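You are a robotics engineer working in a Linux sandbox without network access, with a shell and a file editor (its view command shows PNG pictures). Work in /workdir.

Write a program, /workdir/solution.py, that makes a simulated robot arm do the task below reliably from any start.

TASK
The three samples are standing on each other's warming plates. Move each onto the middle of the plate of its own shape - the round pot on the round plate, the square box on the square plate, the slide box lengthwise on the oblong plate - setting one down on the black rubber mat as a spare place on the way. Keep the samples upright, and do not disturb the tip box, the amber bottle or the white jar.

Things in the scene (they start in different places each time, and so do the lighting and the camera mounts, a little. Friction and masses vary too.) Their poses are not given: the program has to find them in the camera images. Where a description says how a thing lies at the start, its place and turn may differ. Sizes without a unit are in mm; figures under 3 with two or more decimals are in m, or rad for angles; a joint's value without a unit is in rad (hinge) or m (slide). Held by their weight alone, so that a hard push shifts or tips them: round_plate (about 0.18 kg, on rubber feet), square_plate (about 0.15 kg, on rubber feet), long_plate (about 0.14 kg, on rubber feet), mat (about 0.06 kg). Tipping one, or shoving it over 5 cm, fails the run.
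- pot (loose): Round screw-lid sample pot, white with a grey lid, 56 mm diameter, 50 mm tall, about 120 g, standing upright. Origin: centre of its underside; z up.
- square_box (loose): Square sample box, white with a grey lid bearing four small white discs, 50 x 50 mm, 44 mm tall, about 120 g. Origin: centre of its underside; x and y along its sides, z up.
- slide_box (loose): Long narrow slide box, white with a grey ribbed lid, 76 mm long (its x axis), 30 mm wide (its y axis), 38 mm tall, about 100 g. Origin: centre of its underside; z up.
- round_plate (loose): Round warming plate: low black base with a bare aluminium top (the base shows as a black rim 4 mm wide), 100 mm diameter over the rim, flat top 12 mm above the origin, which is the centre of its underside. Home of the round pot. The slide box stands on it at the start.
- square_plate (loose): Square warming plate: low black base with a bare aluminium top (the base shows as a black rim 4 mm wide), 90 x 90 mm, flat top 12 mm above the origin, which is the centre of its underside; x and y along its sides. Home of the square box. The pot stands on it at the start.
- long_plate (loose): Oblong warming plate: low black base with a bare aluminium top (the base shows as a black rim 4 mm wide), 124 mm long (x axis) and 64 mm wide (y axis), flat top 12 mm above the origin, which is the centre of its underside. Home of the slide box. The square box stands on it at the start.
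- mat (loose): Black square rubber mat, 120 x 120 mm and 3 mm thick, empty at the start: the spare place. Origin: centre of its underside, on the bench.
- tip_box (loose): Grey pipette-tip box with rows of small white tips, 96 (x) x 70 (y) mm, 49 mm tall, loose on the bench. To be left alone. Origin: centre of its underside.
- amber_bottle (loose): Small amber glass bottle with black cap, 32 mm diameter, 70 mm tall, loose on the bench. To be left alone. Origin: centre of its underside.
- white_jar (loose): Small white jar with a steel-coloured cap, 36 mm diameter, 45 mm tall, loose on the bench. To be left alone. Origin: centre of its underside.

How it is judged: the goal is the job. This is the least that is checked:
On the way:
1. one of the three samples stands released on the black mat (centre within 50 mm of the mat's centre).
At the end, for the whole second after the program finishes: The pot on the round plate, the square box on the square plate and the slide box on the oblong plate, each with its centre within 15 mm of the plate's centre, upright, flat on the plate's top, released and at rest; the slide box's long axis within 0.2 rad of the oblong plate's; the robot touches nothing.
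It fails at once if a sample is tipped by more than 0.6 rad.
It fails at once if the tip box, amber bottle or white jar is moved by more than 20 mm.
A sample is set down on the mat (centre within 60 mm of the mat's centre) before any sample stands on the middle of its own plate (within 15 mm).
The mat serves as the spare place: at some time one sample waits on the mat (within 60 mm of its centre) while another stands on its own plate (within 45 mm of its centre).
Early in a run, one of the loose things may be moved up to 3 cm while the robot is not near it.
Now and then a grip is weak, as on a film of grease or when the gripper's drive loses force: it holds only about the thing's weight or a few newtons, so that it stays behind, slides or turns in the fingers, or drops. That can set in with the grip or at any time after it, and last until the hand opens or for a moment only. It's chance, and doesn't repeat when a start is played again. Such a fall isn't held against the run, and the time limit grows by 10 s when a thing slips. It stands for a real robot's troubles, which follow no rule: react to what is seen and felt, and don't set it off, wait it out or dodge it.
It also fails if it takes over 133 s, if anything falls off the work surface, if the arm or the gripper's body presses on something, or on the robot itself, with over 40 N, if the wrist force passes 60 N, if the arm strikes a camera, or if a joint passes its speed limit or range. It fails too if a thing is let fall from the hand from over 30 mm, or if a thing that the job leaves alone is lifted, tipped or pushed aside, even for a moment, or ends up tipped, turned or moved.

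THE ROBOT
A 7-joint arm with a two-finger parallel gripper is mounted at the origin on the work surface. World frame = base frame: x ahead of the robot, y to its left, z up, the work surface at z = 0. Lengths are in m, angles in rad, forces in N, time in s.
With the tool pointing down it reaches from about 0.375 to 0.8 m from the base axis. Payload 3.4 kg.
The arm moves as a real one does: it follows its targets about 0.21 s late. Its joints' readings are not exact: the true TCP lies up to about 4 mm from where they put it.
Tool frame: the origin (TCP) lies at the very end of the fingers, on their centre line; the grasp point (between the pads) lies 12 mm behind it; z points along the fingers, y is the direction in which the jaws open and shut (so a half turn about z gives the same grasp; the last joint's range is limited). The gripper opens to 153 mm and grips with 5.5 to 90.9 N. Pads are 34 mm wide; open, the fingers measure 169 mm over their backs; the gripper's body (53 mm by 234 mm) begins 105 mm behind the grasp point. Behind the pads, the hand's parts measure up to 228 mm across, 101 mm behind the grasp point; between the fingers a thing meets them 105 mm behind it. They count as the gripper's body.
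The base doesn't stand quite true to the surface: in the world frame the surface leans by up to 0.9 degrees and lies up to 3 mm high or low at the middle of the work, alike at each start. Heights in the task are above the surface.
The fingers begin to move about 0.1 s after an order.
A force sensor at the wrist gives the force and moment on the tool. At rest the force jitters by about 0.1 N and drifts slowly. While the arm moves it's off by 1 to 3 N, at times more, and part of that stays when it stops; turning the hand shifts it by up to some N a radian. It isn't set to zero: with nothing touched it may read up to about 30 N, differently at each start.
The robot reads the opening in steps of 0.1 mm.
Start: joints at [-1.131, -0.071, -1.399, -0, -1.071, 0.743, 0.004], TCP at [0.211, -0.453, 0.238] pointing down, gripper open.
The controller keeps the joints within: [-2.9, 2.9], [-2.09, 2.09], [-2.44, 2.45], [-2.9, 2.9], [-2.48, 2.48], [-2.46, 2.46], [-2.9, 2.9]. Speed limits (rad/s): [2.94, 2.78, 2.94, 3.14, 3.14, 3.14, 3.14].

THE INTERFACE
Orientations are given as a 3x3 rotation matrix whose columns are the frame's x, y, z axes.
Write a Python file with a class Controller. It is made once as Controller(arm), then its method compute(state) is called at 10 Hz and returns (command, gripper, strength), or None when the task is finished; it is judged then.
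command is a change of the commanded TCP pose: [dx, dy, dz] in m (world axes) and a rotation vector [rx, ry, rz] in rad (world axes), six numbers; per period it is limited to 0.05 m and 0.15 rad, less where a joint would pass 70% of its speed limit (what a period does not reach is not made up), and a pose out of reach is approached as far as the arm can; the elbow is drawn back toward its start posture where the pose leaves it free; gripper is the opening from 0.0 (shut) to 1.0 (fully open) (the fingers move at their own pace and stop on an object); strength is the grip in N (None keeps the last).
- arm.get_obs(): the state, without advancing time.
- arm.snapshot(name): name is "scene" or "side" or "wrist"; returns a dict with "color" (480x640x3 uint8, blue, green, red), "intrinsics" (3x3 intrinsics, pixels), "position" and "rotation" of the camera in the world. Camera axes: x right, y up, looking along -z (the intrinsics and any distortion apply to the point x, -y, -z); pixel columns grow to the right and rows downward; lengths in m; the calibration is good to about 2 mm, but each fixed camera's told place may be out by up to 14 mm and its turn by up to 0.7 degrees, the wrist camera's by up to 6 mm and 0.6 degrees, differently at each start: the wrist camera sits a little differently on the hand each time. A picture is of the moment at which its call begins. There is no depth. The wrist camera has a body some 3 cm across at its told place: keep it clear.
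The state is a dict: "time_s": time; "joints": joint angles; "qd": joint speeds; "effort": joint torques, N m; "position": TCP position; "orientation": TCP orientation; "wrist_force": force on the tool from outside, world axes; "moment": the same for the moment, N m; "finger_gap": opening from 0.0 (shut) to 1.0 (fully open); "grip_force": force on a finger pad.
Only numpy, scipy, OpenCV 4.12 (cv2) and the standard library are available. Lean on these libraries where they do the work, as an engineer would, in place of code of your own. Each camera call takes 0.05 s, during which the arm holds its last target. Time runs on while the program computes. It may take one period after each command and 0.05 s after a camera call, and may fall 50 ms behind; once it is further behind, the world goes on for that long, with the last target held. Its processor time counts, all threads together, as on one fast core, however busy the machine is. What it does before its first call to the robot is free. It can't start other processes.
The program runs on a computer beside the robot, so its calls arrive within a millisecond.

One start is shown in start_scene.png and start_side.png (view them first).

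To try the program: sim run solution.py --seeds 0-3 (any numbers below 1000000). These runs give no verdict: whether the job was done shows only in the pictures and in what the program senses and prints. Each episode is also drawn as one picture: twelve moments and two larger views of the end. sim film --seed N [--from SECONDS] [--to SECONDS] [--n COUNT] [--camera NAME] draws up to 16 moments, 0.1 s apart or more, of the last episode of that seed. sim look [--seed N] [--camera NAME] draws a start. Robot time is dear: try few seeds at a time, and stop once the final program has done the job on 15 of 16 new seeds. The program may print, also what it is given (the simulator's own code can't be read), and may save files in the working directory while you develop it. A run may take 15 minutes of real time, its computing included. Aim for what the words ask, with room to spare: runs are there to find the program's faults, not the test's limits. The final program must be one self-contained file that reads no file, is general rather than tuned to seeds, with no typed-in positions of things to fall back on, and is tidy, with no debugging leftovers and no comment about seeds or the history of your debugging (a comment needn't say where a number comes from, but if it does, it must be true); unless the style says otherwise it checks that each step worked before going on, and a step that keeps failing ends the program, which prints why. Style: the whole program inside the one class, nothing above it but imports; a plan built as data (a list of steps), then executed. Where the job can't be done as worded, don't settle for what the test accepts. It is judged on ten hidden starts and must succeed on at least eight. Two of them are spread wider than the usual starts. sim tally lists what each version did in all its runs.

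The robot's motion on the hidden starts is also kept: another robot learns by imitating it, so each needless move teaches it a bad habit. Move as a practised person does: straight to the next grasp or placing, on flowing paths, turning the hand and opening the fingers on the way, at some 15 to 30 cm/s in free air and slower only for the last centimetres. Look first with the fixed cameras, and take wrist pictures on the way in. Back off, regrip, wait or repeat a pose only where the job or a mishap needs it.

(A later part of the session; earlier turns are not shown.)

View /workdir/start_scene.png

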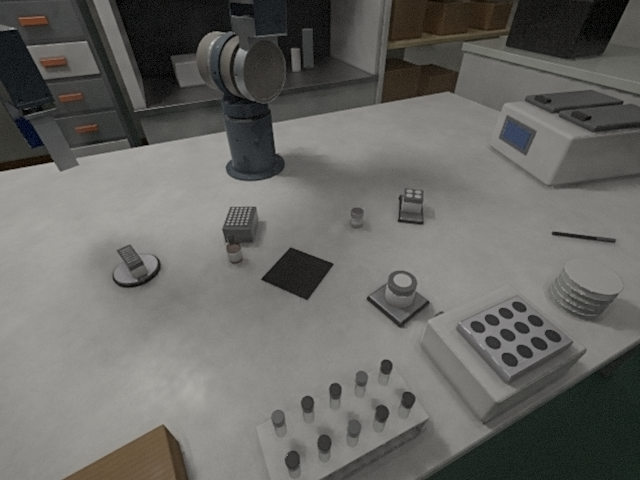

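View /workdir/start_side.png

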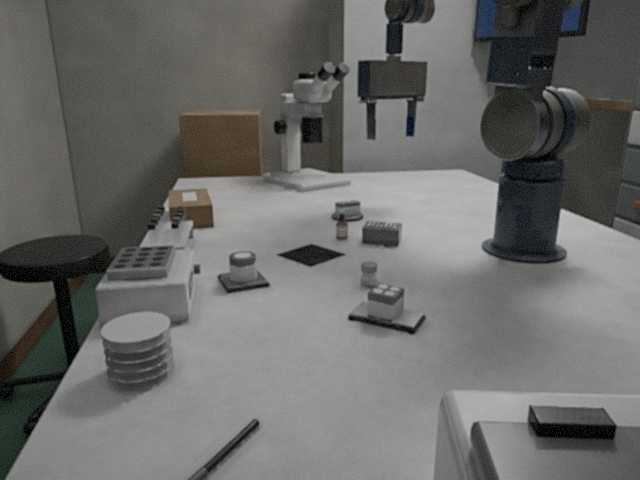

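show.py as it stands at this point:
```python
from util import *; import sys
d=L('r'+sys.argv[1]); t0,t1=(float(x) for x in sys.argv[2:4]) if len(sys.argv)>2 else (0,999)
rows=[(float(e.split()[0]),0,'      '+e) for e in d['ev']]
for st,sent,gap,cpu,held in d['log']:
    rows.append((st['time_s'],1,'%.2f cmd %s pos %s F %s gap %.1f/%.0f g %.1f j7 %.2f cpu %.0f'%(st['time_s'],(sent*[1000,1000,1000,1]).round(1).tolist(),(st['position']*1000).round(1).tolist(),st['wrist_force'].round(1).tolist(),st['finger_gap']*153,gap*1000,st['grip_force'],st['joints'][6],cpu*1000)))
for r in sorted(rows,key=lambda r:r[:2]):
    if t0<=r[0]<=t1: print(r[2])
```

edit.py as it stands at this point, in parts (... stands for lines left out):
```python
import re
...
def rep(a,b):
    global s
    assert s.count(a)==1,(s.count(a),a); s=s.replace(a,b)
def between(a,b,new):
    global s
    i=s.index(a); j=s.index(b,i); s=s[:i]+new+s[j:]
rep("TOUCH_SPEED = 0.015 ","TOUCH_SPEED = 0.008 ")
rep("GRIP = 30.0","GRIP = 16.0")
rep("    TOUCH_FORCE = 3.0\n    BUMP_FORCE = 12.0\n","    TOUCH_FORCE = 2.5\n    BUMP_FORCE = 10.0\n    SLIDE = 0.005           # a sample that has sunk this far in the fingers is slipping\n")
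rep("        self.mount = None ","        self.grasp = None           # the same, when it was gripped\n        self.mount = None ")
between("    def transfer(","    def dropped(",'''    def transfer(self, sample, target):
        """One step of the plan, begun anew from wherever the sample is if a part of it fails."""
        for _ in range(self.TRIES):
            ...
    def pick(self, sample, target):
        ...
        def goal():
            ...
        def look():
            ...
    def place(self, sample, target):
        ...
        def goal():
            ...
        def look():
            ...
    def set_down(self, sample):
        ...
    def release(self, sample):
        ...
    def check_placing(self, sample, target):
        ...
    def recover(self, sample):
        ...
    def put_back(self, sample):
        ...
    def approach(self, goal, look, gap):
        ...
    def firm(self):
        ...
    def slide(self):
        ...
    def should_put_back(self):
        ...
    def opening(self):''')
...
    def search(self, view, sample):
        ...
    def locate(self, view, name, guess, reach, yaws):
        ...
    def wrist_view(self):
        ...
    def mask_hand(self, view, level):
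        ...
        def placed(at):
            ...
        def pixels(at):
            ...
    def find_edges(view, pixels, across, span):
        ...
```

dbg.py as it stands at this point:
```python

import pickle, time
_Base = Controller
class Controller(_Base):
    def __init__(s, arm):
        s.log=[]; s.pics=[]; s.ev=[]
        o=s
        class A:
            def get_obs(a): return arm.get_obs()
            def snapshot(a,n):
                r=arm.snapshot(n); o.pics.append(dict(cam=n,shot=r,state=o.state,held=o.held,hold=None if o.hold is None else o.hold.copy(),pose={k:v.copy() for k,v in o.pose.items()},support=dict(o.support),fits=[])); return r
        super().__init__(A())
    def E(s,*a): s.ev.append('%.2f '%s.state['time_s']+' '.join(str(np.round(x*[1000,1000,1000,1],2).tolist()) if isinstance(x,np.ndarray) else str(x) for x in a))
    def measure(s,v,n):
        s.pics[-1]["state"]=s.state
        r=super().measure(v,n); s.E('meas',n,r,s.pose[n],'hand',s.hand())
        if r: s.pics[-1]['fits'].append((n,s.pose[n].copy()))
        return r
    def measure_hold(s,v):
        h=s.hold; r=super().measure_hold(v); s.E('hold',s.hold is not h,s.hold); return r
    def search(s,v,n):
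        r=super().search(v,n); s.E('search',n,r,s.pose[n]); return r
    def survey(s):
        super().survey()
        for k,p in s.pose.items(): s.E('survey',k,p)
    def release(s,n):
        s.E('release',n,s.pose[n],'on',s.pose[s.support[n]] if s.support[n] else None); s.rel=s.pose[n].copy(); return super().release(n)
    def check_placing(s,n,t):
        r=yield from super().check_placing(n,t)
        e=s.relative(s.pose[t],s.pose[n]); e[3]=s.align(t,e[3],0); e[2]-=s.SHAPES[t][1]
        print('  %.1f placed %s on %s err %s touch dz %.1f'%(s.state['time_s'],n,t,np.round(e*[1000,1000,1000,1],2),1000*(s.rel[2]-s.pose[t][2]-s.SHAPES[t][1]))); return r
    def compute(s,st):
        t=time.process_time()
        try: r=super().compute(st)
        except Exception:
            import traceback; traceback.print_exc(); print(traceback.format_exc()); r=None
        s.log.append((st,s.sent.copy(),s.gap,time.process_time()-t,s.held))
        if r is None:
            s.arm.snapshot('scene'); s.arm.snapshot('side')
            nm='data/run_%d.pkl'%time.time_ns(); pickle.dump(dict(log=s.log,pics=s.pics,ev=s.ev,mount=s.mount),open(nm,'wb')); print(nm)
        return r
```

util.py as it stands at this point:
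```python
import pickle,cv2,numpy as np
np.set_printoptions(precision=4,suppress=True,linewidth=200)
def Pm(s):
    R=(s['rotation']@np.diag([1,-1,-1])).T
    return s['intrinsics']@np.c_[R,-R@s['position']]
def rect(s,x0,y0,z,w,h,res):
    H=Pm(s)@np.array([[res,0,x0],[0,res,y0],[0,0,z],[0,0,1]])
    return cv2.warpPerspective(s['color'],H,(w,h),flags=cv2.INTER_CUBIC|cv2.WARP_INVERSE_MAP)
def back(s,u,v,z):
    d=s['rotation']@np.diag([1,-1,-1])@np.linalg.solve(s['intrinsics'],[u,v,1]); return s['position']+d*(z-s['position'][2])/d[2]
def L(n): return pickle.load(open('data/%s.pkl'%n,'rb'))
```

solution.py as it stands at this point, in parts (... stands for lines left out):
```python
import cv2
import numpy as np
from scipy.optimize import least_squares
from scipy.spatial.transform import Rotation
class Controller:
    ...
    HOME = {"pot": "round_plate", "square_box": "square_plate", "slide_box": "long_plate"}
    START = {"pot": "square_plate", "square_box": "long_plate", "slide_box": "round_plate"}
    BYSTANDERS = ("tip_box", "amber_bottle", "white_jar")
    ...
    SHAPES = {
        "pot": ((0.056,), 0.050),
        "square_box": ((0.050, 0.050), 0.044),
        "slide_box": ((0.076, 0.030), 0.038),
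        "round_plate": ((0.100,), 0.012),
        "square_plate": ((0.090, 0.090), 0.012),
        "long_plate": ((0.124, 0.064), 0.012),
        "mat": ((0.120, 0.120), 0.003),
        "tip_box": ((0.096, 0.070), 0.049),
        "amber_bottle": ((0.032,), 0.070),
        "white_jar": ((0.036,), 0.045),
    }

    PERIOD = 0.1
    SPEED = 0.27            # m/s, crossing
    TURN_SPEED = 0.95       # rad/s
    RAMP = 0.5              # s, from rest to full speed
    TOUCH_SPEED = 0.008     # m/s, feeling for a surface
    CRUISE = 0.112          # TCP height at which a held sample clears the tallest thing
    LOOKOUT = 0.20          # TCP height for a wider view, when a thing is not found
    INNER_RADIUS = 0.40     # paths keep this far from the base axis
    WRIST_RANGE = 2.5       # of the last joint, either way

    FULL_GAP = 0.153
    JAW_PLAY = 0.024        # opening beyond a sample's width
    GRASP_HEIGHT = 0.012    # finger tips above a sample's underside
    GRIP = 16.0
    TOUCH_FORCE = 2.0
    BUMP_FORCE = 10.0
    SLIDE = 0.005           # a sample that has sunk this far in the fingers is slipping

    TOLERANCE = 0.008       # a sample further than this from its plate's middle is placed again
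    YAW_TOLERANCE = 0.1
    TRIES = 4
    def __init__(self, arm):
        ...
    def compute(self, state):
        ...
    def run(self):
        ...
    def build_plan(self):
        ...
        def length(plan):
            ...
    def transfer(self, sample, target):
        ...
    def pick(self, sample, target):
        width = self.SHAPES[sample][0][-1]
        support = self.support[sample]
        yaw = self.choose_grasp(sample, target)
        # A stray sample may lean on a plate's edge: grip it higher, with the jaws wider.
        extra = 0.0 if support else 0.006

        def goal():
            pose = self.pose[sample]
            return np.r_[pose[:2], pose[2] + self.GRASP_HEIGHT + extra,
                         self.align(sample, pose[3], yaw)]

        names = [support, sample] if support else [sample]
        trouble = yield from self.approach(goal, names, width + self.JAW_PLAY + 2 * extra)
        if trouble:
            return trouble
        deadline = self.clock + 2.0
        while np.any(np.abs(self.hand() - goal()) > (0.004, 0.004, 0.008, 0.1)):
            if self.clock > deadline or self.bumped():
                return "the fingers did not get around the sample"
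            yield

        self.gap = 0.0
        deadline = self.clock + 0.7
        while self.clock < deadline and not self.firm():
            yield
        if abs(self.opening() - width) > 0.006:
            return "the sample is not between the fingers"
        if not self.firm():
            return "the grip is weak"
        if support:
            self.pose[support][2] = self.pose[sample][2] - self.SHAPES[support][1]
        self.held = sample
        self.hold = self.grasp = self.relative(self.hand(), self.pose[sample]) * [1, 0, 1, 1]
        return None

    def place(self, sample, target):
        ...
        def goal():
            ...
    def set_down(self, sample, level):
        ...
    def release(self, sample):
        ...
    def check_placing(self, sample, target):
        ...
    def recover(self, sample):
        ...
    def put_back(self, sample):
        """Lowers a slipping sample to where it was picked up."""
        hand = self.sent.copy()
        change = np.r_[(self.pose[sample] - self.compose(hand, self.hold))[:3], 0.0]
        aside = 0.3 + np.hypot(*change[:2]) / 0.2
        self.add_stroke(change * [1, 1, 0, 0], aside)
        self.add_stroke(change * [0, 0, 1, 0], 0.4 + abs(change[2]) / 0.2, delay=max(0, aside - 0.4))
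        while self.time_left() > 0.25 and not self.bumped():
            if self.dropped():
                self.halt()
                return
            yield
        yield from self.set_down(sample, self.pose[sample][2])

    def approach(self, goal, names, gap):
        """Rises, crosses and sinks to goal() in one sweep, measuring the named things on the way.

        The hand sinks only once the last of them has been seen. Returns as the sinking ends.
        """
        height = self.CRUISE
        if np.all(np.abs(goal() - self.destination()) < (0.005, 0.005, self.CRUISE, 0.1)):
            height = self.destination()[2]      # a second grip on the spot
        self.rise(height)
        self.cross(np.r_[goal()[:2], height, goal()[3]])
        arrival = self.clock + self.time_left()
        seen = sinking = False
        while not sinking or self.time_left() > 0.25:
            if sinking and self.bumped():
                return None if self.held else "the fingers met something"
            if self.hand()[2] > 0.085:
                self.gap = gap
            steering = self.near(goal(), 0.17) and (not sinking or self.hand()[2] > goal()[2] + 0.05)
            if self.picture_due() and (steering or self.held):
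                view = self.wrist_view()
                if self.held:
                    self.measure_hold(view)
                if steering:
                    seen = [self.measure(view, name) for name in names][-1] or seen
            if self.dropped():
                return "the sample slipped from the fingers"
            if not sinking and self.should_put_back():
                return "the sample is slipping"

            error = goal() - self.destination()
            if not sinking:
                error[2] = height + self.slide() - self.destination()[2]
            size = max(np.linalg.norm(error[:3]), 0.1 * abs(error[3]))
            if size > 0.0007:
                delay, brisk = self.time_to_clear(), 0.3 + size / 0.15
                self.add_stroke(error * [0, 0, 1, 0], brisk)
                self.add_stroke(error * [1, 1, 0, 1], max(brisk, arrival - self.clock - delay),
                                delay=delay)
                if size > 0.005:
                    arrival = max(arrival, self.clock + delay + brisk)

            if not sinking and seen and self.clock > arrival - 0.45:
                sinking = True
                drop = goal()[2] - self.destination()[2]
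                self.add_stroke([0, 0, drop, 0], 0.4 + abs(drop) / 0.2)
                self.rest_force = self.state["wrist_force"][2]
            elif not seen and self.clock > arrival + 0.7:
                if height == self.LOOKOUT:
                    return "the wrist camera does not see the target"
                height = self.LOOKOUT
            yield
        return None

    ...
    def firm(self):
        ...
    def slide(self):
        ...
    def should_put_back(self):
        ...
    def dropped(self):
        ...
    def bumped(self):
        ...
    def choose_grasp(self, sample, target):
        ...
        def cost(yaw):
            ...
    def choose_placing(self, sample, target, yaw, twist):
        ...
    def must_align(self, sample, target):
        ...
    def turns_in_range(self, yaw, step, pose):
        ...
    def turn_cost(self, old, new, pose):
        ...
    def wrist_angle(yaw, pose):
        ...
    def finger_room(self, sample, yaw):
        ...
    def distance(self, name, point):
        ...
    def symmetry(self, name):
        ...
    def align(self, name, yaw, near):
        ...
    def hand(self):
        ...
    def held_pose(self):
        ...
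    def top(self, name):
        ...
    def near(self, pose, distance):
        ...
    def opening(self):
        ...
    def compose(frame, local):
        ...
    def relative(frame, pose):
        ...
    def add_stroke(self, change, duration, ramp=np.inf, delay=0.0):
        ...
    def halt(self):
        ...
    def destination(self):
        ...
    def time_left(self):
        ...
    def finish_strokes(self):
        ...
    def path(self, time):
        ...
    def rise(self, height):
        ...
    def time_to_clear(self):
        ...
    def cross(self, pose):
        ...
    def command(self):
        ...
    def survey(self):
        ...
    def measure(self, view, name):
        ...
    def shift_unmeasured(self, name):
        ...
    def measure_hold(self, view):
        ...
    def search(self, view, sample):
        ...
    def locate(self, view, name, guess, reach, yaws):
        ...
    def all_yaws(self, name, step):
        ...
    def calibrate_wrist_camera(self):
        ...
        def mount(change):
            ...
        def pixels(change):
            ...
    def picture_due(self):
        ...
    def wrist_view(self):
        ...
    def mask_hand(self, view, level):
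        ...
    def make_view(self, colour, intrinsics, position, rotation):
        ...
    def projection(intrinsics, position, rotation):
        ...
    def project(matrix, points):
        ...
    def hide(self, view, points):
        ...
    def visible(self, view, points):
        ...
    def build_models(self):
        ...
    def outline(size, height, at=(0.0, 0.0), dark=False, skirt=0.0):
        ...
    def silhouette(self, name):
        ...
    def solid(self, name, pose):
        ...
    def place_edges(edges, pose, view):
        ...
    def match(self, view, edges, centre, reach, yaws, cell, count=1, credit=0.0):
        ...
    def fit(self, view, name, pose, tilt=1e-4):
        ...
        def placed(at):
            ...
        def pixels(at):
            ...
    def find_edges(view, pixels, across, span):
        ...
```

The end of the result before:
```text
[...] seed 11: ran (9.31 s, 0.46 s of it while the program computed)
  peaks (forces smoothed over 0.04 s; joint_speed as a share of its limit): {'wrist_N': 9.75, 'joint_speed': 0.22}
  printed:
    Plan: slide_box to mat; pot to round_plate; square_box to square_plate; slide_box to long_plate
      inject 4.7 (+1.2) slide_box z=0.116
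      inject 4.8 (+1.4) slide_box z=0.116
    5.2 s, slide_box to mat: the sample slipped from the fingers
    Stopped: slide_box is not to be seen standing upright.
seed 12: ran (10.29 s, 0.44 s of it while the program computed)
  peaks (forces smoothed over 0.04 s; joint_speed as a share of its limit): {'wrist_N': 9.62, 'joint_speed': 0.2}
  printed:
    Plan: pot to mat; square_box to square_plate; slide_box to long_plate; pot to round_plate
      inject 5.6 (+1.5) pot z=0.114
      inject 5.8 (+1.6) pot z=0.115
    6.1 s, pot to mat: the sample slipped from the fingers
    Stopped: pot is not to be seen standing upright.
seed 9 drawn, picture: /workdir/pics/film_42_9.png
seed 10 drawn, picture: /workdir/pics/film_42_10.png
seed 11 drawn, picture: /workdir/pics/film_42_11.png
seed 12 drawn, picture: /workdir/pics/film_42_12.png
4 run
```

```bash
cd /workdir; wc -l solution.py; rm -f data/run_*; python3 - <<'E'
from util import *
rows=[]
for s in (10,11,12):
    d=L('r%d'%s); w=[p for p in d['pics'] if p['cam']=='wrist']; sc=[p for p in d['pics'] if p['cam']=='scene'][-1]
    k=[i for i,p in enumerate(w) if p['held']][-1]
    rows.append(np.hstack([w[k]['shot']['color'],w[k+5]['shot']['color'],sc['shot']['color']])[:400])
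cv2.imwrite('m.png',np.vstack(rows))
E
python3 show.py 10 4.3 7
```

View /workdir/m.png

View /workdir/pics/film_42_9.png

```text
884 solution.py
      4.30 hold True [1.08, -0.6, -15.5, -2.27]
4.30 cmd [562.4, -31.1, 111.8, 2.3] pos [552.7, -71.8, 55.5] F [1.8, 19.8, 10.8] gap 55.7/0 g 16.0 j7 0.75 cpu 12
4.45 cmd [567.5, -5.4, 112.0, 2.3] pos [560.0, -64.6, 90.0] F [3.8, 16.2, 12.3] gap 55.7/0 g 16.0 j7 0.76 cpu 1
      4.55 hold True [1.5, -0.32, -15.65, -2.27]
      4.55 meas mat False [588.61, 106.41, 0.13, 0.56] hand [562.86, -51.18, 103.41, 2.26]
4.55 cmd [575.2, 34.3, 112.0, 2.3] pos [562.9, -51.2, 103.4] F [3.2, 16.9, 12.2] gap 55.7/0 g 16.0 j7 0.79 cpu 59
      4.70 INJECT
4.70 cmd [580.2, 60.3, 112.0, 2.3] pos [567.3, -20.1, 111.7] F [3.3, 17.6, 10.2] gap 55.7/0 g 16.0 j7 0.84 cpu 1
      4.80 hold True [1.35, -0.46, -15.67, -2.27]
      4.80 meas mat False [588.61, 106.41, 0.13, 0.56] hand [570.75, 3.97, 113.3, 2.27]
4.80 cmd [586.1, 90.7, 112.0, 2.3] pos [570.8, 4.0, 113.3] F [3.7, 18.5, 11.2] gap 55.7/0 g 16.0 j7 0.88 cpu 58
4.95 cmd [588.1, 101.3, 112.0, 2.3] pos [578.1, 42.7, 114.2] F [5.1, 20.1, 11.1] gap 58.8/0 g 0.0 j7 0.95 cpu 1
      5.05 hold False [1.35, -0.46, -15.67, -2.27]
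      5.05 meas mat True [595.37, 85.78, -0.77, 0.54] hand [582.0, 65.11, 114.3, 2.27]
      5.05 release pot [581.49, 66.44, 11.69, 0.0] on [557.27, -73.89, -0.31, 0.81]
5.05 cmd [588.1, 101.3, 112.0, 2.3] pos [582.0, 65.1, 114.3] F [3.4, 18.4, 11.4] gap 45.2/80 g 0.0 j7 0.99 cpu 81
5.20 cmd [588.1, 101.3, 112.0, 2.3] pos [587.0, 91.0, 114.2] F [3.2, 21.6, 11.4] gap 13.0/80 g 0.0 j7 1.02 cpu 1
5.30 cmd [588.1, 101.3, 112.0, 2.3] pos [587.8, 97.2, 113.6] F [4.1, 19.4, 11.9] gap 26.7/80 g 0.0 j7 1.04 cpu 1
5.40 cmd [588.1, 101.3, 112.0, 2.3] pos [587.6, 98.6, 112.9] F [4.1, 19.4, 11.4] gap 48.0/80 g 0.0 j7 1.04 cpu 1
      5.50 search pot False [581.49, 66.44, 11.69, 0.0]
5.50 cmd [587.6, 98.5, 112.0, 2.3] pos [587.6, 98.8, 112.7] F [4.0, 19.3, 11.5] gap 70.1/80 g 0.0 j7 1.04 cpu 17
5.65 cmd [586.1, 90.9, 112.0, 2.3] pos [588.1, 99.5, 112.9] F [3.7, 19.5, 11.7] gap 79.5/80 g 0.0 j7 1.05 cpu 0
      5.75 search pot False [581.49, 66.44, 11.69, 0.0]
5.75 cmd [583.1, 75.1, 112.0, 2.3] pos [588.1, 99.2, 112.9] F [3.8, 19.9, 11.6] gap 79.9/80 g 0.0 j7 1.04 cpu 24
5.90 cmd [581.8, 68.3, 112.0, 2.3] pos [587.1, 93.9, 112.6] F [3.6, 20.7, 11.6] gap 80.1/80 g 0.0 j7 1.03 cpu 1
      6.00 search pot False [581.49, 66.44, 11.69, 0.0]
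6.00 cmd [581.5, 66.4, 112.0, 2.3] pos [585.4, 85.9, 112.5] F [3.2, 20.7, 12.2] gap 80.1/80 g 0.0 j7 1.02 cpu 24
6.15 cmd [581.5, 66.4, 112.0, 2.3] pos [582.7, 72.8, 112.6] F [3.4, 17.8, 11.3] gap 80.1/80 g 0.0 j7 1.00 cpu 0
      6.25 search pot False [581.49, 66.44, 11.69, 0.0]
6.25 cmd [581.5, 66.4, 112.0, 2.3] pos [582.2, 68.6, 112.7] F [4.1, 19.0, 11.4] gap 80.1/80 g 0.0 j7 1.00 cpu 25
6.40 cmd [581.5, 66.4, 112.0, 2.3] pos [582.0, 66.9, 112.8] F [3.7, 19.6, 11.6] gap 80.1/80 g 0.0 j7 0.99 cpu 1
      6.50 search pot False [581.49, 66.44, 11.69, 0.0]
6.50 cmd [581.5, 66.4, 112.0, 2.3] pos [581.8, 66.7, 112.7] F [3.7, 19.5, 11.8] gap 80.1/80 g 0.0 j7 0.99 cpu 23
      6.65 search pot False [581.49, 66.44, 11.69, 0.0]
6.65 cmd [581.5, 66.4, 117.2, 2.3] pos [581.7, 66.5, 112.6] F [3.7, 19.5, 11.3] gap 80.1/80 g 0.0 j7 0.99 cpu 24
6.80 cmd [581.5, 66.4, 132.5, 2.3] pos [581.6, 66.2, 112.7] F [3.9, 19.4, 11.6] gap 80.1/80 g 0.0 j7 0.99 cpu 1
      6.90 search pot False [581.49, 66.44, 11.69, 0.0]
6.90 cmd [581.5, 66.4, 168.4, 2.3] pos [580.8, 66.0, 114.1] F [3.4, 19.4, 11.0] gap 80.1/80 g 0.0 j7 0.99 cpu 16
```

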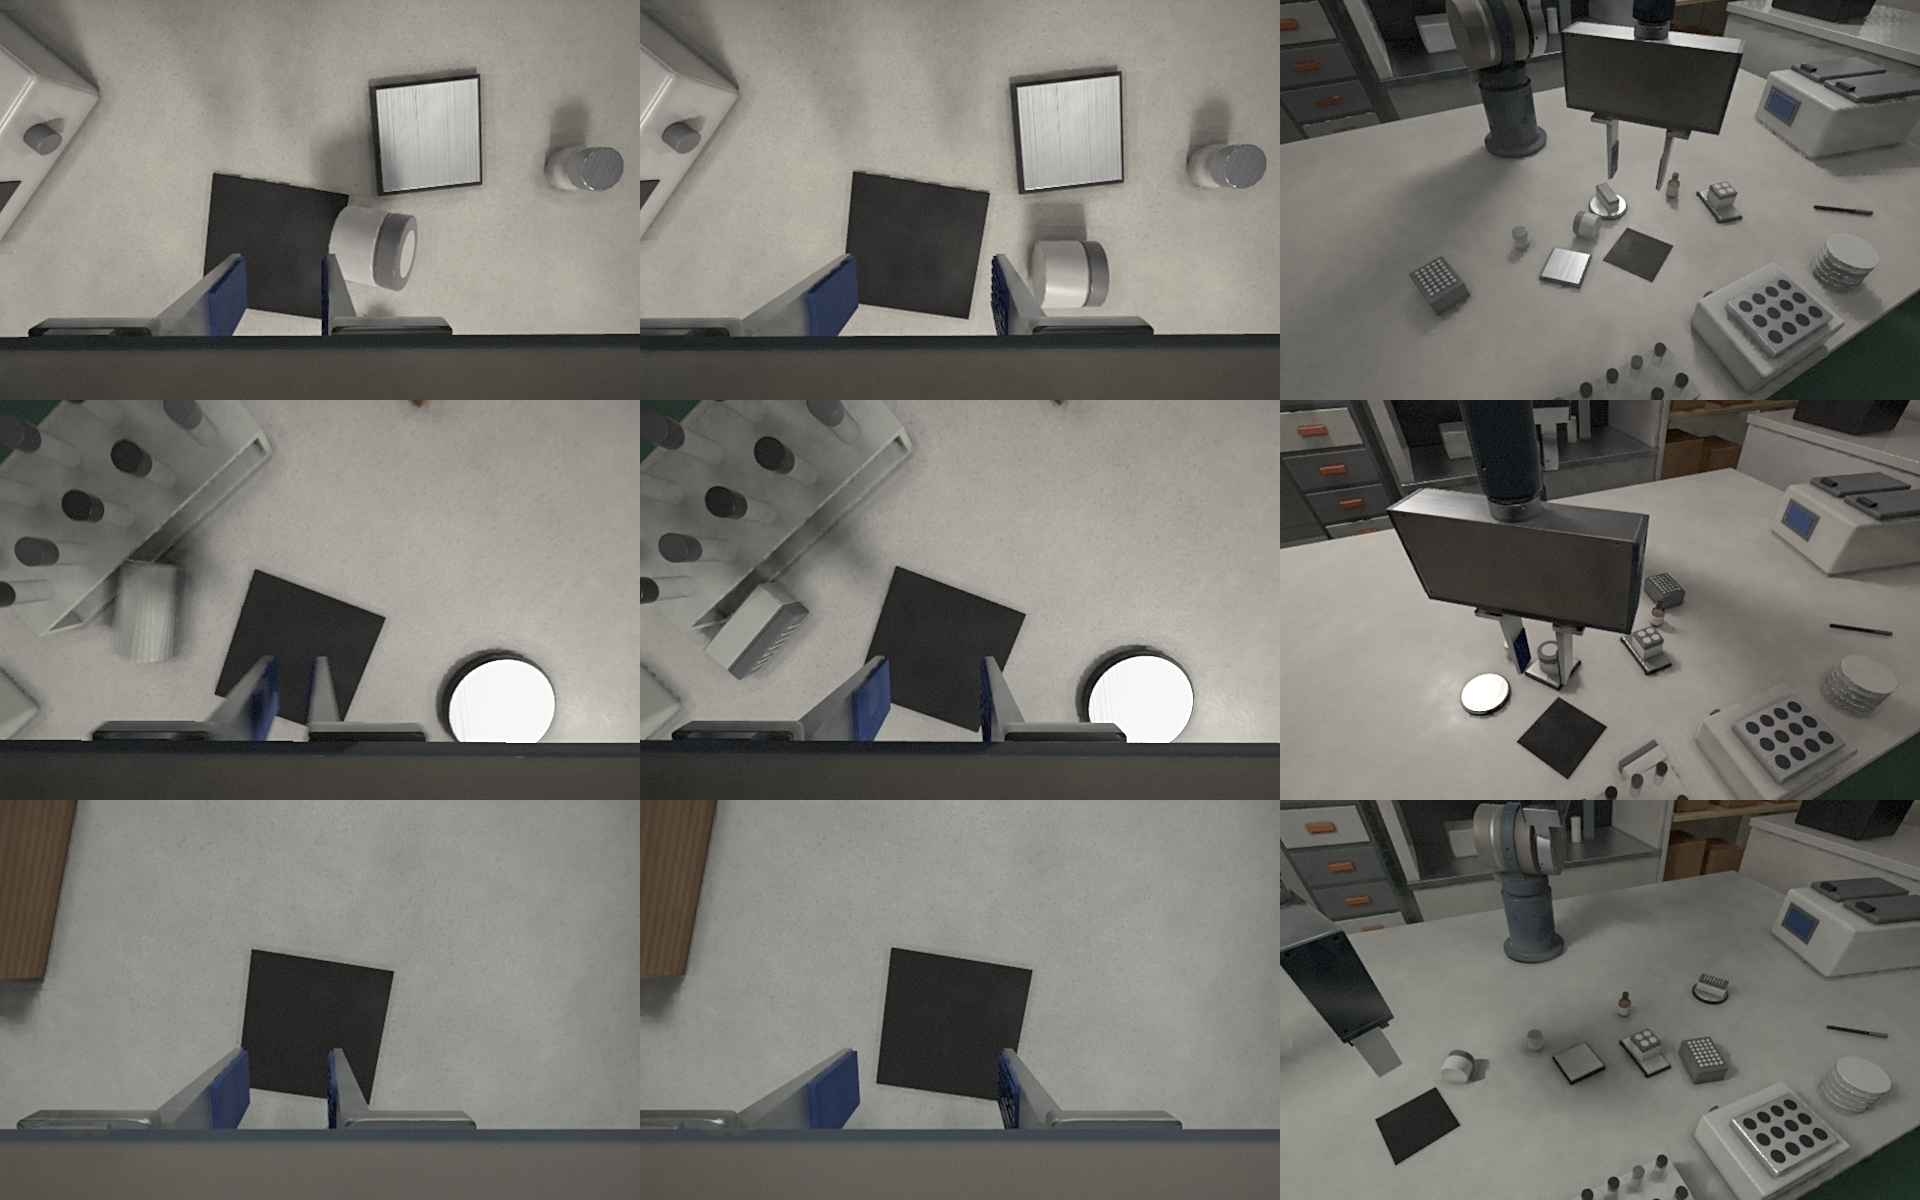

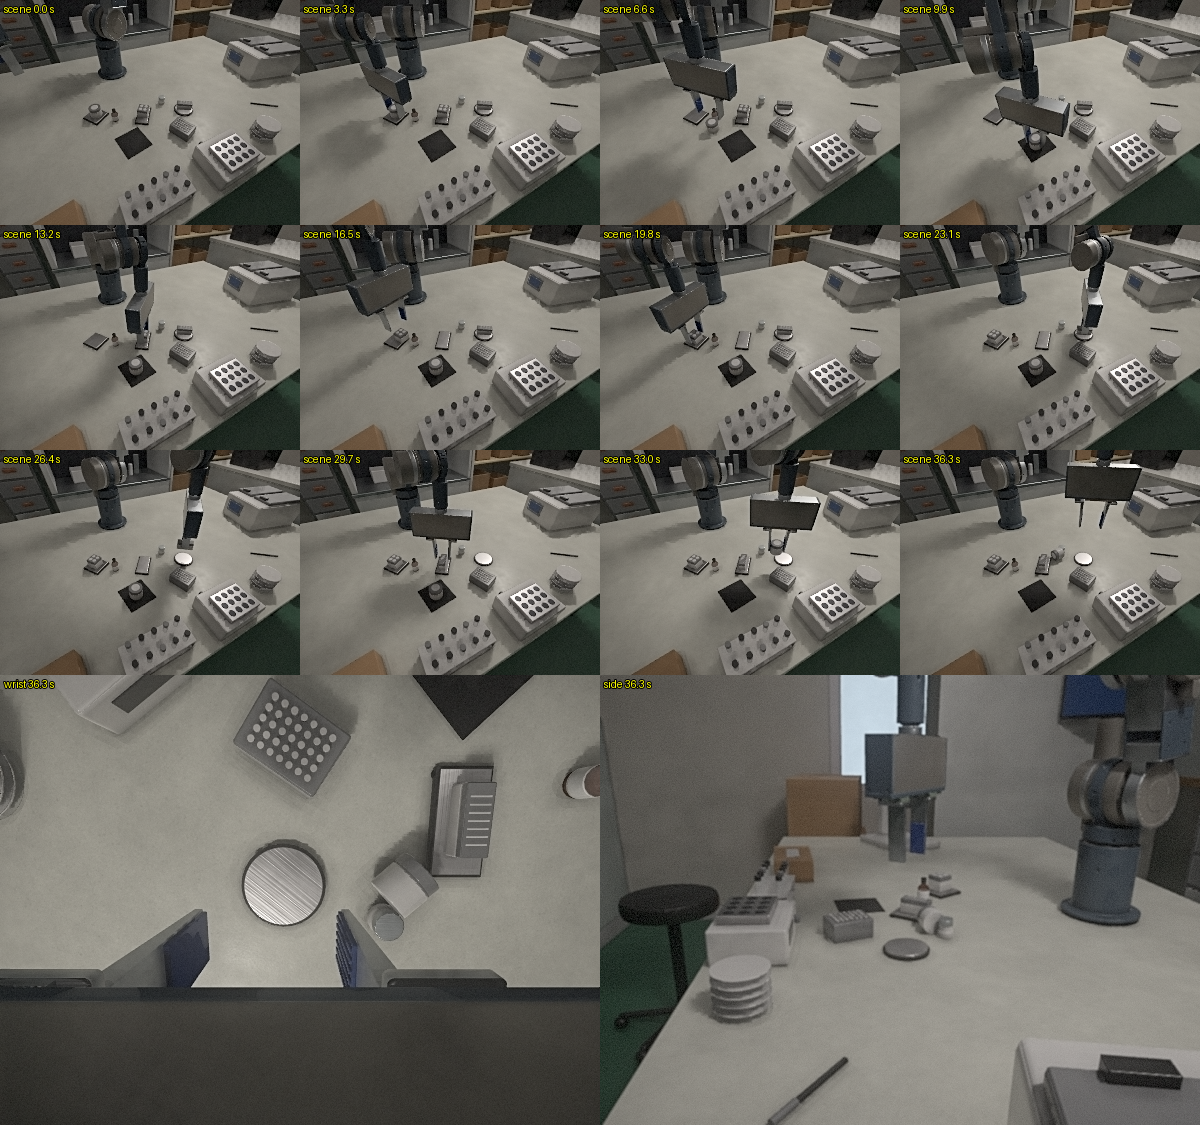

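```bash
cd /workdir; cat > edit3.py <<'E'
exec(open('edit.py').read().split('rep("TOUCH_SPEED')[0])
rep("CRUISE = 0.112 ","CRUISE = 0.105 ")
rep("GRASP_HEIGHT = 0.012 ","GRASP_HEIGHT = 0.009 ")
rep("else 0.006\n","else 0.008\n")
rep('''            if self.dropped():
                self.halt()
                return
''','''            if self.dropped():
                self.halt()
                self.origin[2] = max(self.sent[2], self.hand()[2])
                return
''')
open('solution.py','w').write(s)
E
python3 edit3.py; sed -n 1,520p solution.py
python3 - <<'E'
s=open('dbg.py').read()
s=s.replace("nm='data/run_%d.pkl'","[p['shot'].update(color=cv2.imencode('.jpg',p['shot']['color'],[1,93])[1]) for p in s.pics]\n            nm='data/run_%d.pkl'")
s=s.replace(",'on',s.pose[s.support[n]] if s.support[n] else None); s.rel=s.pose[n].copy()","); s.rel=s.held_pose() if s.held else s.pose[n]")
open('dbg.py','w').write(s)
s=open('util.py').read()
s=s.replace("def L(n): return pickle.load(open('data/%s.pkl'%n,'rb'))","""def L(n):
    d=pickle.load(open('data/%s.pkl'%n,'rb'))
    if n[0]=='r':
        for p in d['pics']:
            if p['shot']['color'].ndim<3: p['shot']['color']=cv2.imdecode(p['shot']['color'],1)
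    return d""")
open('util.py','w').write(s)
E
```

```text
import cv2
import numpy as np
from scipy.optimize import least_squares
from scipy.spatial.transform import Rotation


class Controller:
    """Moves three samples onto their own warming plates, by way of the mat.

    The scene camera finds the things and the plan, a list of picks and placings, is built from
    that. On the way in to each of them the wrist camera measures the target again. Motion is a
    sum of overlapping smooth strokes, so that rising, crossing, correcting and sinking flow
    together. The steps are generators, which yield once for each control period.

    A pose is (x, y, z, yaw): of a thing's underside, or of the TCP with the tool pointing down.
    """

    HOME = {"pot": "round_plate", "square_box": "square_plate", "slide_box": "long_plate"}
    START = {"pot": "square_plate", "square_box": "long_plate", "slide_box": "round_plate"}
    BYSTANDERS = ("tip_box", "amber_bottle", "white_jar")
    # Footprint (a diameter, or length and width) and height.
    SHAPES = {
        "pot": ((0.056,), 0.050),
        "square_box": ((0.050, 0.050), 0.044),
        "slide_box": ((0.076, 0.030), 0.038),
        "round_plate": ((0.100,), 0.012),
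        "square_plate": ((0.090, 0.090), 0.012),
        "long_plate": ((0.124, 0.064), 0.012),
        "mat": ((0.120, 0.120), 0.003),
        "tip_box": ((0.096, 0.070), 0.049),
        "amber_bottle": ((0.032,), 0.070),
        "white_jar": ((0.036,), 0.045),
    }

    PERIOD = 0.1
    SPEED = 0.27            # m/s, crossing
    TURN_SPEED = 0.95       # rad/s
    RAMP = 0.5              # s, from rest to full speed
    TOUCH_SPEED = 0.008     # m/s, feeling for a surface
    CRUISE = 0.105          # TCP height at which a held sample clears the tallest thing
    LOOKOUT = 0.20          # TCP height for a wider view, when a thing is not found
    INNER_RADIUS = 0.40     # paths keep this far from the base axis
    WRIST_RANGE = 2.5       # of the last joint, either way

    FULL_GAP = 0.153
    JAW_PLAY = 0.024        # opening beyond a sample's width
    GRASP_HEIGHT = 0.009    # finger tips above a sample's underside
    GRIP = 16.0
    TOUCH_FORCE = 2.0
    BUMP_FORCE = 10.0
    SLIDE = 0.005           # a sample that has sunk this far in the fingers is slipping

    TOLERANCE = 0.008       # a sample further than this from its plate's middle is placed again
    YAW_TOLERANCE = 0.1
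    TRIES = 4

    def __init__(self, arm):
        cv2.setNumThreads(1)
        self.arm = arm
        self.marks, self.rims = self.build_models()
        self.pose = {}              # latest pose of each thing
        self.sighted = {}           # the same, as first seen by the scene camera
        self.measured = set()       # things that the wrist camera has measured
        self.support = dict(self.START)
        self.held = None            # the sample in the hand
        self.hold = None            # its pose relative to the hand
        self.grasp = None           # the same, when it was gripped
        self.mount = None           # wrist camera (position, rotation) in the tool frame
        self.state = None
        self.clock = 0.0
        self.last_time = None
        self.sent = None            # pose last commanded
        self.origin = None          # pose to which the strokes are added
        self.strokes = []
        self.gap = self.FULL_GAP
        self.last_picture = -1.0
        self.rest_force = 0.0
        self.program = self.run()

    def compute(self, state):
        self.state = state
        if self.sent is None:
            self.sent = self.hand()
            self.halt()
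        try:
            next(self.program)
        except StopIteration:
            print("Done: each sample stands on its own plate.")
            return None
        except RuntimeError as reason:
            print(f"Stopped: {reason}.")
            return None
        return self.command(), self.gap / self.FULL_GAP, self.GRIP

    # ------------------------------------------------------------------ plan

    def run(self):
        self.calibrate_wrist_camera()
        self.survey()
        plan = self.build_plan()
        print("Plan:", "; ".join(f"{sample} to {target}" for sample, target in plan))
        for sample, target in plan:
            yield from self.transfer(sample, target)
        yield from self.finish_strokes()

    def build_plan(self):
        """The list of (sample, target) steps with the shortest way for the hand."""
        owner = {plate: sample for sample, plate in self.HOME.items()}
        plans = []
        for first in self.HOME:
            second = owner[self.START[first]]
            third = owner[self.START[second]]
            plans.append([(first, "mat")] + [(s, self.HOME[s]) for s in (second, third, first)])

        def length(plan):
            where, stops = dict(self.START), [self.sent[:2]]
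            for sample, target in plan:
                stops += [self.pose[where[sample]][:2], self.pose[target][:2]]
                where[sample] = target
            return np.linalg.norm(np.diff(stops, axis=0), axis=1).sum()

        return min(plans, key=length)

    def transfer(self, sample, target):
        """One step of the plan, begun anew from wherever the sample is if a part of it fails."""
        for _ in range(self.TRIES):
            trouble = None
            if not self.held:
                trouble = yield from self.pick(sample, target)
            if not trouble:
                trouble = yield from self.place(sample, target)
            if not trouble:
                trouble = yield from self.check_placing(sample, target)
            if not trouble:
                return
            print(f"{self.state['time_s']:.1f} s, {sample} to {target}: {trouble}")
            yield from self.recover(sample)
        raise RuntimeError(f"{sample} did not get to {target} in {self.TRIES} tries")

    # ------------------------------------------------------------------ steps
    # Each returns None if it worked, else what went wrong.

    def pick(self, sample, target):
        width = self.SHAPES[sample][0][-1]
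        support = self.support[sample]
        yaw = self.choose_grasp(sample, target)
        # A stray sample may lean on a plate's edge: grip it higher, with the jaws wider.
        extra = 0.0 if support else 0.008

        def goal():
            pose = self.pose[sample]
            return np.r_[pose[:2], pose[2] + self.GRASP_HEIGHT + extra,
                         self.align(sample, pose[3], yaw)]

        names = [support, sample] if support else [sample]
        trouble = yield from self.approach(goal, names, width + self.JAW_PLAY + 2 * extra)
        if trouble:
            return trouble
        deadline = self.clock + 2.0
        while np.any(np.abs(self.hand() - goal()) > (0.004, 0.004, 0.008, 0.1)):
            if self.clock > deadline or self.bumped():
                return "the fingers did not get around the sample"
            yield

        self.gap = 0.0
        deadline = self.clock + 0.7
        while self.clock < deadline and not self.firm():
            yield
        if abs(self.opening() - width) > 0.006:
            return "the sample is not between the fingers"
        if not self.firm():
            return "the grip is weak"
        if support:
            self.pose[support][2] = self.pose[sample][2] - self.SHAPES[support][1]
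        self.held = sample
        self.hold = self.grasp = self.relative(self.hand(), self.pose[sample]) * [1, 0, 1, 1]
        return None

    def place(self, sample, target):
        yaw = self.choose_placing(sample, target, self.destination()[3], self.hold[3])

        def goal():
            pose = self.pose[target]
            hand = np.array([0.0, 0.0, 0.0, yaw])
            if self.must_align(sample, target):
                hand[3] = self.align(target, pose[3] - self.hold[3], yaw)
            just_above = np.r_[pose[:2], self.top(target) + 0.001]
            hand[:3] = just_above - self.compose(hand, self.hold)[:3]
            return hand

        trouble = yield from self.approach(goal, [target], 0.0)
        if trouble:
            return trouble
        yield from self.set_down(sample, self.top(target))
        self.support[sample] = target
        return None

    def set_down(self, sample, level):
        """Sinks slowly until the surface is felt, and opens the fingers.

        A weak grip gives way before much is felt, so the sinking also ends a little below the
        height at which the surface was seen.
        """
        depth = 0.008
        self.add_stroke([0, 0, -depth, 0], depth / self.TOUCH_SPEED, ramp=0.1,
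                        delay=max(0.0, self.time_left() - 0.1))
        deadline = self.clock + self.time_left() + 0.3
        forces = [self.state["wrist_force"][2]]
        while self.clock < deadline and not self.dropped() and not self.bumped():
            yield
            force = self.state["wrist_force"][2]
            close = self.held_pose()[2] < level + 0.006
            if close and force > np.median(forces[-4:]) + self.TOUCH_FORCE:
                break
            forces.append(force)
        self.halt()
        self.origin[2] = self.hand()[2]
        self.pose[sample] = self.held_pose()
        self.pose[sample][2] = level
        yield from self.release(sample)

    def release(self, sample):
        self.held = None
        if not self.gap:
            self.gap = max(self.SHAPES[sample][0][-1], self.opening()) + self.JAW_PLAY
        deadline = self.clock + 1.5
        while self.opening() < self.gap - 0.014:
            if self.clock > deadline:
                raise RuntimeError("the fingers do not open")
            yield

    def check_placing(self, sample, target):
        """Looks at the sample as the hand begins to leave it."""
        self.rise(self.CRUISE)
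        for _ in range(5):
            yield
            if self.measure(self.wrist_view(), sample):
                break
        else:
            return "the sample is not seen where it was set down"
        error = self.relative(self.pose[target], self.pose[sample])
        if np.hypot(*error[:2]) > (0.025 if target == "mat" else self.TOLERANCE):
            return f"the sample stands {1000 * np.hypot(*error[:2]):.0f} mm off the middle"
        if target == "long_plate" and abs(self.align(target, error[3], 0)) > self.YAW_TOLERANCE:
            return "the sample stands askew"
        return None

    def recover(self, sample):
        """Gets from a failed step to where it can be begun anew."""
        self.halt()
        if self.held and not self.dropped():
            if not self.should_put_back():
                return
            yield from self.put_back(sample)
        elif self.bumped() and self.gap:
            self.rise(self.CRUISE)
            yield from self.finish_strokes()
        if self.held:
            self.pose[sample][:2] = self.held_pose()[:2]
        yield from self.release(sample)
        for height in (self.CRUISE, self.LOOKOUT):
            if self.search(self.wrist_view(), sample):
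                return
            self.rise(height)
            self.cross(np.r_[self.pose[sample][:2], height, self.sent[3]])
            deadline = self.clock + self.time_left() + 0.4
            while self.clock < deadline:
                yield
                if self.picture_due() and self.search(self.wrist_view(), sample):
                    return
        raise RuntimeError(f"{sample} is not to be seen standing upright")

    def put_back(self, sample):
        """Lowers a slipping sample to where it was picked up."""
        hand = self.sent.copy()
        change = np.r_[(self.pose[sample] - self.compose(hand, self.hold))[:3], 0.0]
        aside = 0.3 + np.hypot(*change[:2]) / 0.2
        self.add_stroke(change * [1, 1, 0, 0], aside)
        self.add_stroke(change * [0, 0, 1, 0], 0.4 + abs(change[2]) / 0.2, delay=max(0, aside - 0.4))
        while self.time_left() > 0.25 and not self.bumped():
            if self.dropped():
                self.halt()
                self.origin[2] = max(self.sent[2], self.hand()[2])
                return
            yield
        yield from self.set_down(sample, self.pose[sample][2])

    def approach(self, goal, names, gap):
        """Rises, crosses and sinks to goal() in one sweep, measuring the named things on the way.

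        The hand sinks only once the last of them has been seen. Returns as the sinking ends.
        """
        height = self.CRUISE
        if np.all(np.abs(goal() - self.destination()) < (0.005, 0.005, self.CRUISE, 0.1)):
            height = self.destination()[2]      # a second grip on the spot
        self.rise(height)
        self.cross(np.r_[goal()[:2], height, goal()[3]])
        arrival = self.clock + self.time_left()
        seen = sinking = False
        while not sinking or self.time_left() > 0.25:
            if sinking and self.bumped():
                return None if self.held else "the fingers met something"
            if self.hand()[2] > 0.085:
                self.gap = gap
            steering = self.near(goal(), 0.17) and (not sinking or self.hand()[2] > goal()[2] + 0.05)
            if self.picture_due() and (steering or self.held):
                view = self.wrist_view()
                if self.held:
                    self.measure_hold(view)
                if steering:
                    seen = [self.measure(view, name) for name in names][-1] or seen
            if self.dropped():
                return "the sample slipped from the fingers"
            if not sinking and self.should_put_back():
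                return "the sample is slipping"

            error = goal() - self.destination()
            if not sinking:
                error[2] = height + self.slide() - self.destination()[2]
            size = max(np.linalg.norm(error[:3]), 0.1 * abs(error[3]))
            if size > 0.0007:
                delay, brisk = self.time_to_clear(), 0.3 + size / 0.15
                self.add_stroke(error * [0, 0, 1, 0], brisk)
                self.add_stroke(error * [1, 1, 0, 1], max(brisk, arrival - self.clock - delay),
                                delay=delay)
                if size > 0.005:
                    arrival = max(arrival, self.clock + delay + brisk)

            if not sinking and seen and self.clock > arrival - 0.45:
                sinking = True
                drop = goal()[2] - self.destination()[2]
                self.add_stroke([0, 0, drop, 0], 0.4 + abs(drop) / 0.2)
                self.rest_force = self.state["wrist_force"][2]
            elif not seen and self.clock > arrival + 0.7:
                if height == self.LOOKOUT:
                    return "the wrist camera does not see the target"
                height = self.LOOKOUT
            yield
        return None

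    # ------------------------------------------------------------------ what the hand feels

    def firm(self):
        return self.state["grip_force"] > 0.6 * self.GRIP

    def slide(self):
        """How far the held sample has sunk in the fingers, if that is more than a trifle."""
        sunk = self.grasp[2] - self.hold[2] if self.held else 0.0
        return sunk if sunk > self.SLIDE else 0.0

    def should_put_back(self):
        """Whether the grip is failing while the sample is still close to where it stood."""
        failing = self.held and (self.slide() or not self.firm())
        return failing and self.near(self.pose[self.held], 0.03)

    def dropped(self):
        return bool(self.held) and self.opening() < self.SHAPES[self.held][0][-1] - 0.008

    def bumped(self):
        return self.state["wrist_force"][2] > self.rest_force + self.BUMP_FORCE

    # ------------------------------------------------------------------ choice of the hand's turn

    def choose_grasp(self, sample, target):
        """The grasp yaw with room for the fingers and the least turning, the placing included."""
        here, there = self.pose[sample], self.pose[target]
        step = self.symmetry(sample) or np.pi / 12
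        first = here[3] if self.symmetry(sample) else self.destination()[3]

        def cost(yaw):
            onward = self.choose_placing(sample, target, yaw, here[3] - yaw)
            crowding = max(0.0, 0.025 - self.finger_room(sample, yaw))
            return (self.turn_cost(self.destination()[3], yaw, here)
                    + self.turn_cost(yaw, onward, there) + 400 * crowding)

        return min(self.turns_in_range(first, step, here), key=cost)

    def choose_placing(self, sample, target, yaw, twist):
        """The hand's yaw at the target, for a sample turned by twist in a hand now at yaw."""
        there = self.pose[target]
        if self.must_align(sample, target):
            options = self.turns_in_range(there[3] - twist, self.symmetry(target), there)
        else:
            options = self.turns_in_range(yaw, np.pi / 12, there)
        return min(options, key=lambda option: self.turn_cost(yaw, option, there))

    def must_align(self, sample, target):
        return target == self.HOME[sample] and self.symmetry(target) > 0

    def turns_in_range(self, yaw, step, pose):
        options = yaw + step * np.arange(-24, 25)
        return options[np.abs(self.wrist_angle(options, pose)) < self.WRIST_RANGE]

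    def turn_cost(self, old, new, pose):
        return abs(new - old) + 0.25 * self.wrist_angle(new, pose) ** 2

    @staticmethod
    def wrist_angle(yaw, pose):
        """The last joint's turn, up to its sign, for the hand at this yaw over this place."""
        return yaw - np.pi - np.arctan2(pose[1], pose[0])

    def finger_room(self, sample, yaw):
        """Distance from the open fingers to the nearest thing that stands as high as their tips."""
        reach = (self.SHAPES[sample][0][-1] + self.JAW_PLAY) / 2 + 0.008
        hand = np.r_[self.pose[sample][:3], yaw]
        corners = [self.compose(hand, [x, y, 0, 0])
                   for x in (-0.017, 0, 0.017) for y in (-reach, reach)]
        return min(self.distance(name, corner) for corner in corners for name in self.pose
                   if name != sample and self.SHAPES[name][1] > 0.02)

    def distance(self, name, point):
        """From a point to a thing's footprint; negative inside it."""
        half = np.array(self.SHAPES[name][0]) / 2
        local = self.relative(self.pose[name], point)[:2]
        return np.hypot(*local) - half[0] if len(half) == 1 else (np.abs(local) - half).max()

    def symmetry(self, name):
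        """The turn after which a thing looks the same; 0 for a round one."""
        size = self.SHAPES[name][0]
        return 0.0 if len(size) == 1 else np.pi / 2 if size[0] == size[1] else np.pi

    def align(self, name, yaw, near):
        """Of the yaws that are the same as yaw for this thing, the one closest to near."""
        step = self.symmetry(name)
        return yaw + step * np.round((near - yaw) / step) if step else near

    # ------------------------------------------------------------------ motion

    def hand(self):
        """The hand's pose as read. Its yaw lies within half a turn of the last joint's middle."""
        position, axes = self.state["position"], self.state["orientation"]
        turn = self.wrist_angle(np.arctan2(axes[1, 0], axes[0, 0]), position)
        turn = (turn + np.pi) % (2 * np.pi) - np.pi
        return np.r_[position, turn - self.wrist_angle(0.0, position)]

    def held_pose(self):
        return self.compose(self.hand(), self.hold)

    def top(self, name):
        return self.pose[name][2] + self.SHAPES[name][1]

    def near(self, pose, distance):
        return np.linalg.norm(self.state["position"][:2] - pose[:2]) < distance

    def opening(self):
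        return self.state["finger_gap"] * self.FULL_GAP

    @staticmethod
    def compose(frame, local):
        c, s = np.cos(frame[3]), np.sin(frame[3])
        return frame + np.r_[c * local[0] - s * local[1], s * local[0] + c * local[1], local[2:]]

    @staticmethod
    def relative(frame, pose):
        c, s, d = np.cos(frame[3]), np.sin(frame[3]), pose - frame
        return np.r_[c * d[0] + s * d[1], c * d[1] - s * d[0], d[2:]]

    def add_stroke(self, change, duration, ramp=np.inf, delay=0.0):
        self.strokes.append((np.array(change, float), self.clock + delay, duration,
                             min(ramp, duration / 2)))

    def halt(self):
        self.origin, self.strokes = self.sent.copy(), []

    def destination(self):
        return self.origin + sum(stroke[0] for stroke in self.strokes)

    def time_left(self):
        return max([start + span - self.clock for _, start, span, _ in self.strokes] + [0.0])

    def finish_strokes(self):
        while self.time_left() > 0:
            yield

    def path(self, time):
        """The pose at a time. Each stroke's speed is level between two half-cosine ramps."""
        pose = self.origin.copy()
        for change, start, span, ramp in self.strokes:
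            t = np.clip(time - start, 0.0, span)
            up, down = min(t, ramp), max(t - span + ramp, 0.0)
            lost = (up + down) / 2 + ramp / (2 * np.pi) * (np.sin(np.pi * up / ramp)
                                                          - np.sin(np.pi * down / ramp))
            pose += change * (t - lost) / (span - ramp)
        return pose

    def rise(self, height):
        climb = height - self.destination()[2]
        if climb > 0.001:
            self.add_stroke([0, 0, climb, 0], 0.3 + climb / 0.22)

    def time_to_clear(self):
        """Time until the hand has risen far enough to begin moving sideways."""
        return max([start + 0.35 * span - self.clock
                    for change, start, span, _ in self.strokes if change[2] > 0.02] + [0.0])

    def cross(self, pose):
        """A straight stroke to pose, bowed outward if it would pass too near the base."""
        delay = self.time_to_clear()
        start = self.destination()
        change = pose - start
        duration = max(np.linalg.norm(change[:3]) / self.SPEED, abs(change[3]) / self.TURN_SPEED)
        duration += self.RAMP
        self.add_stroke(change, duration, self.RAMP, delay)
        middle = (start + change / 2)[:2]
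        line = start[:2] + np.linspace(0.2, 0.8, 7)[:, None] * change[:2]
        ends = min(np.hypot(*start[:2]), np.hypot(*pose[:2]), self.INNER_RADIUS)
        bow = ends - np.linalg.norm(line, axis=1).min()
        if bow > 0:
            outward = np.r_[1.3 * bow * middle / np.linalg.norm(middle), 0, 0]
            self.add_stroke(outward, duration / 2, delay=delay)
            self.add_stroke(-outward, duration / 2, delay=delay + duration / 2)

    def command(self):
        """The next piece of the path. The time spent on a picture is made up, no more."""
        now = self.arm.get_obs()["time_s"]
        late = 0.0 if self.last_time is None else now - self.last_time - self.PERIOD
        self.last_time = now
        self.clock += self.PERIOD + np.clip(late, 0.0, 0.05)
        step = self.path(self.clock) - self.sent
        step /= max(1.0, np.linalg.norm(step[:3]) / 0.049, abs(step[3]) / 0.148)
```

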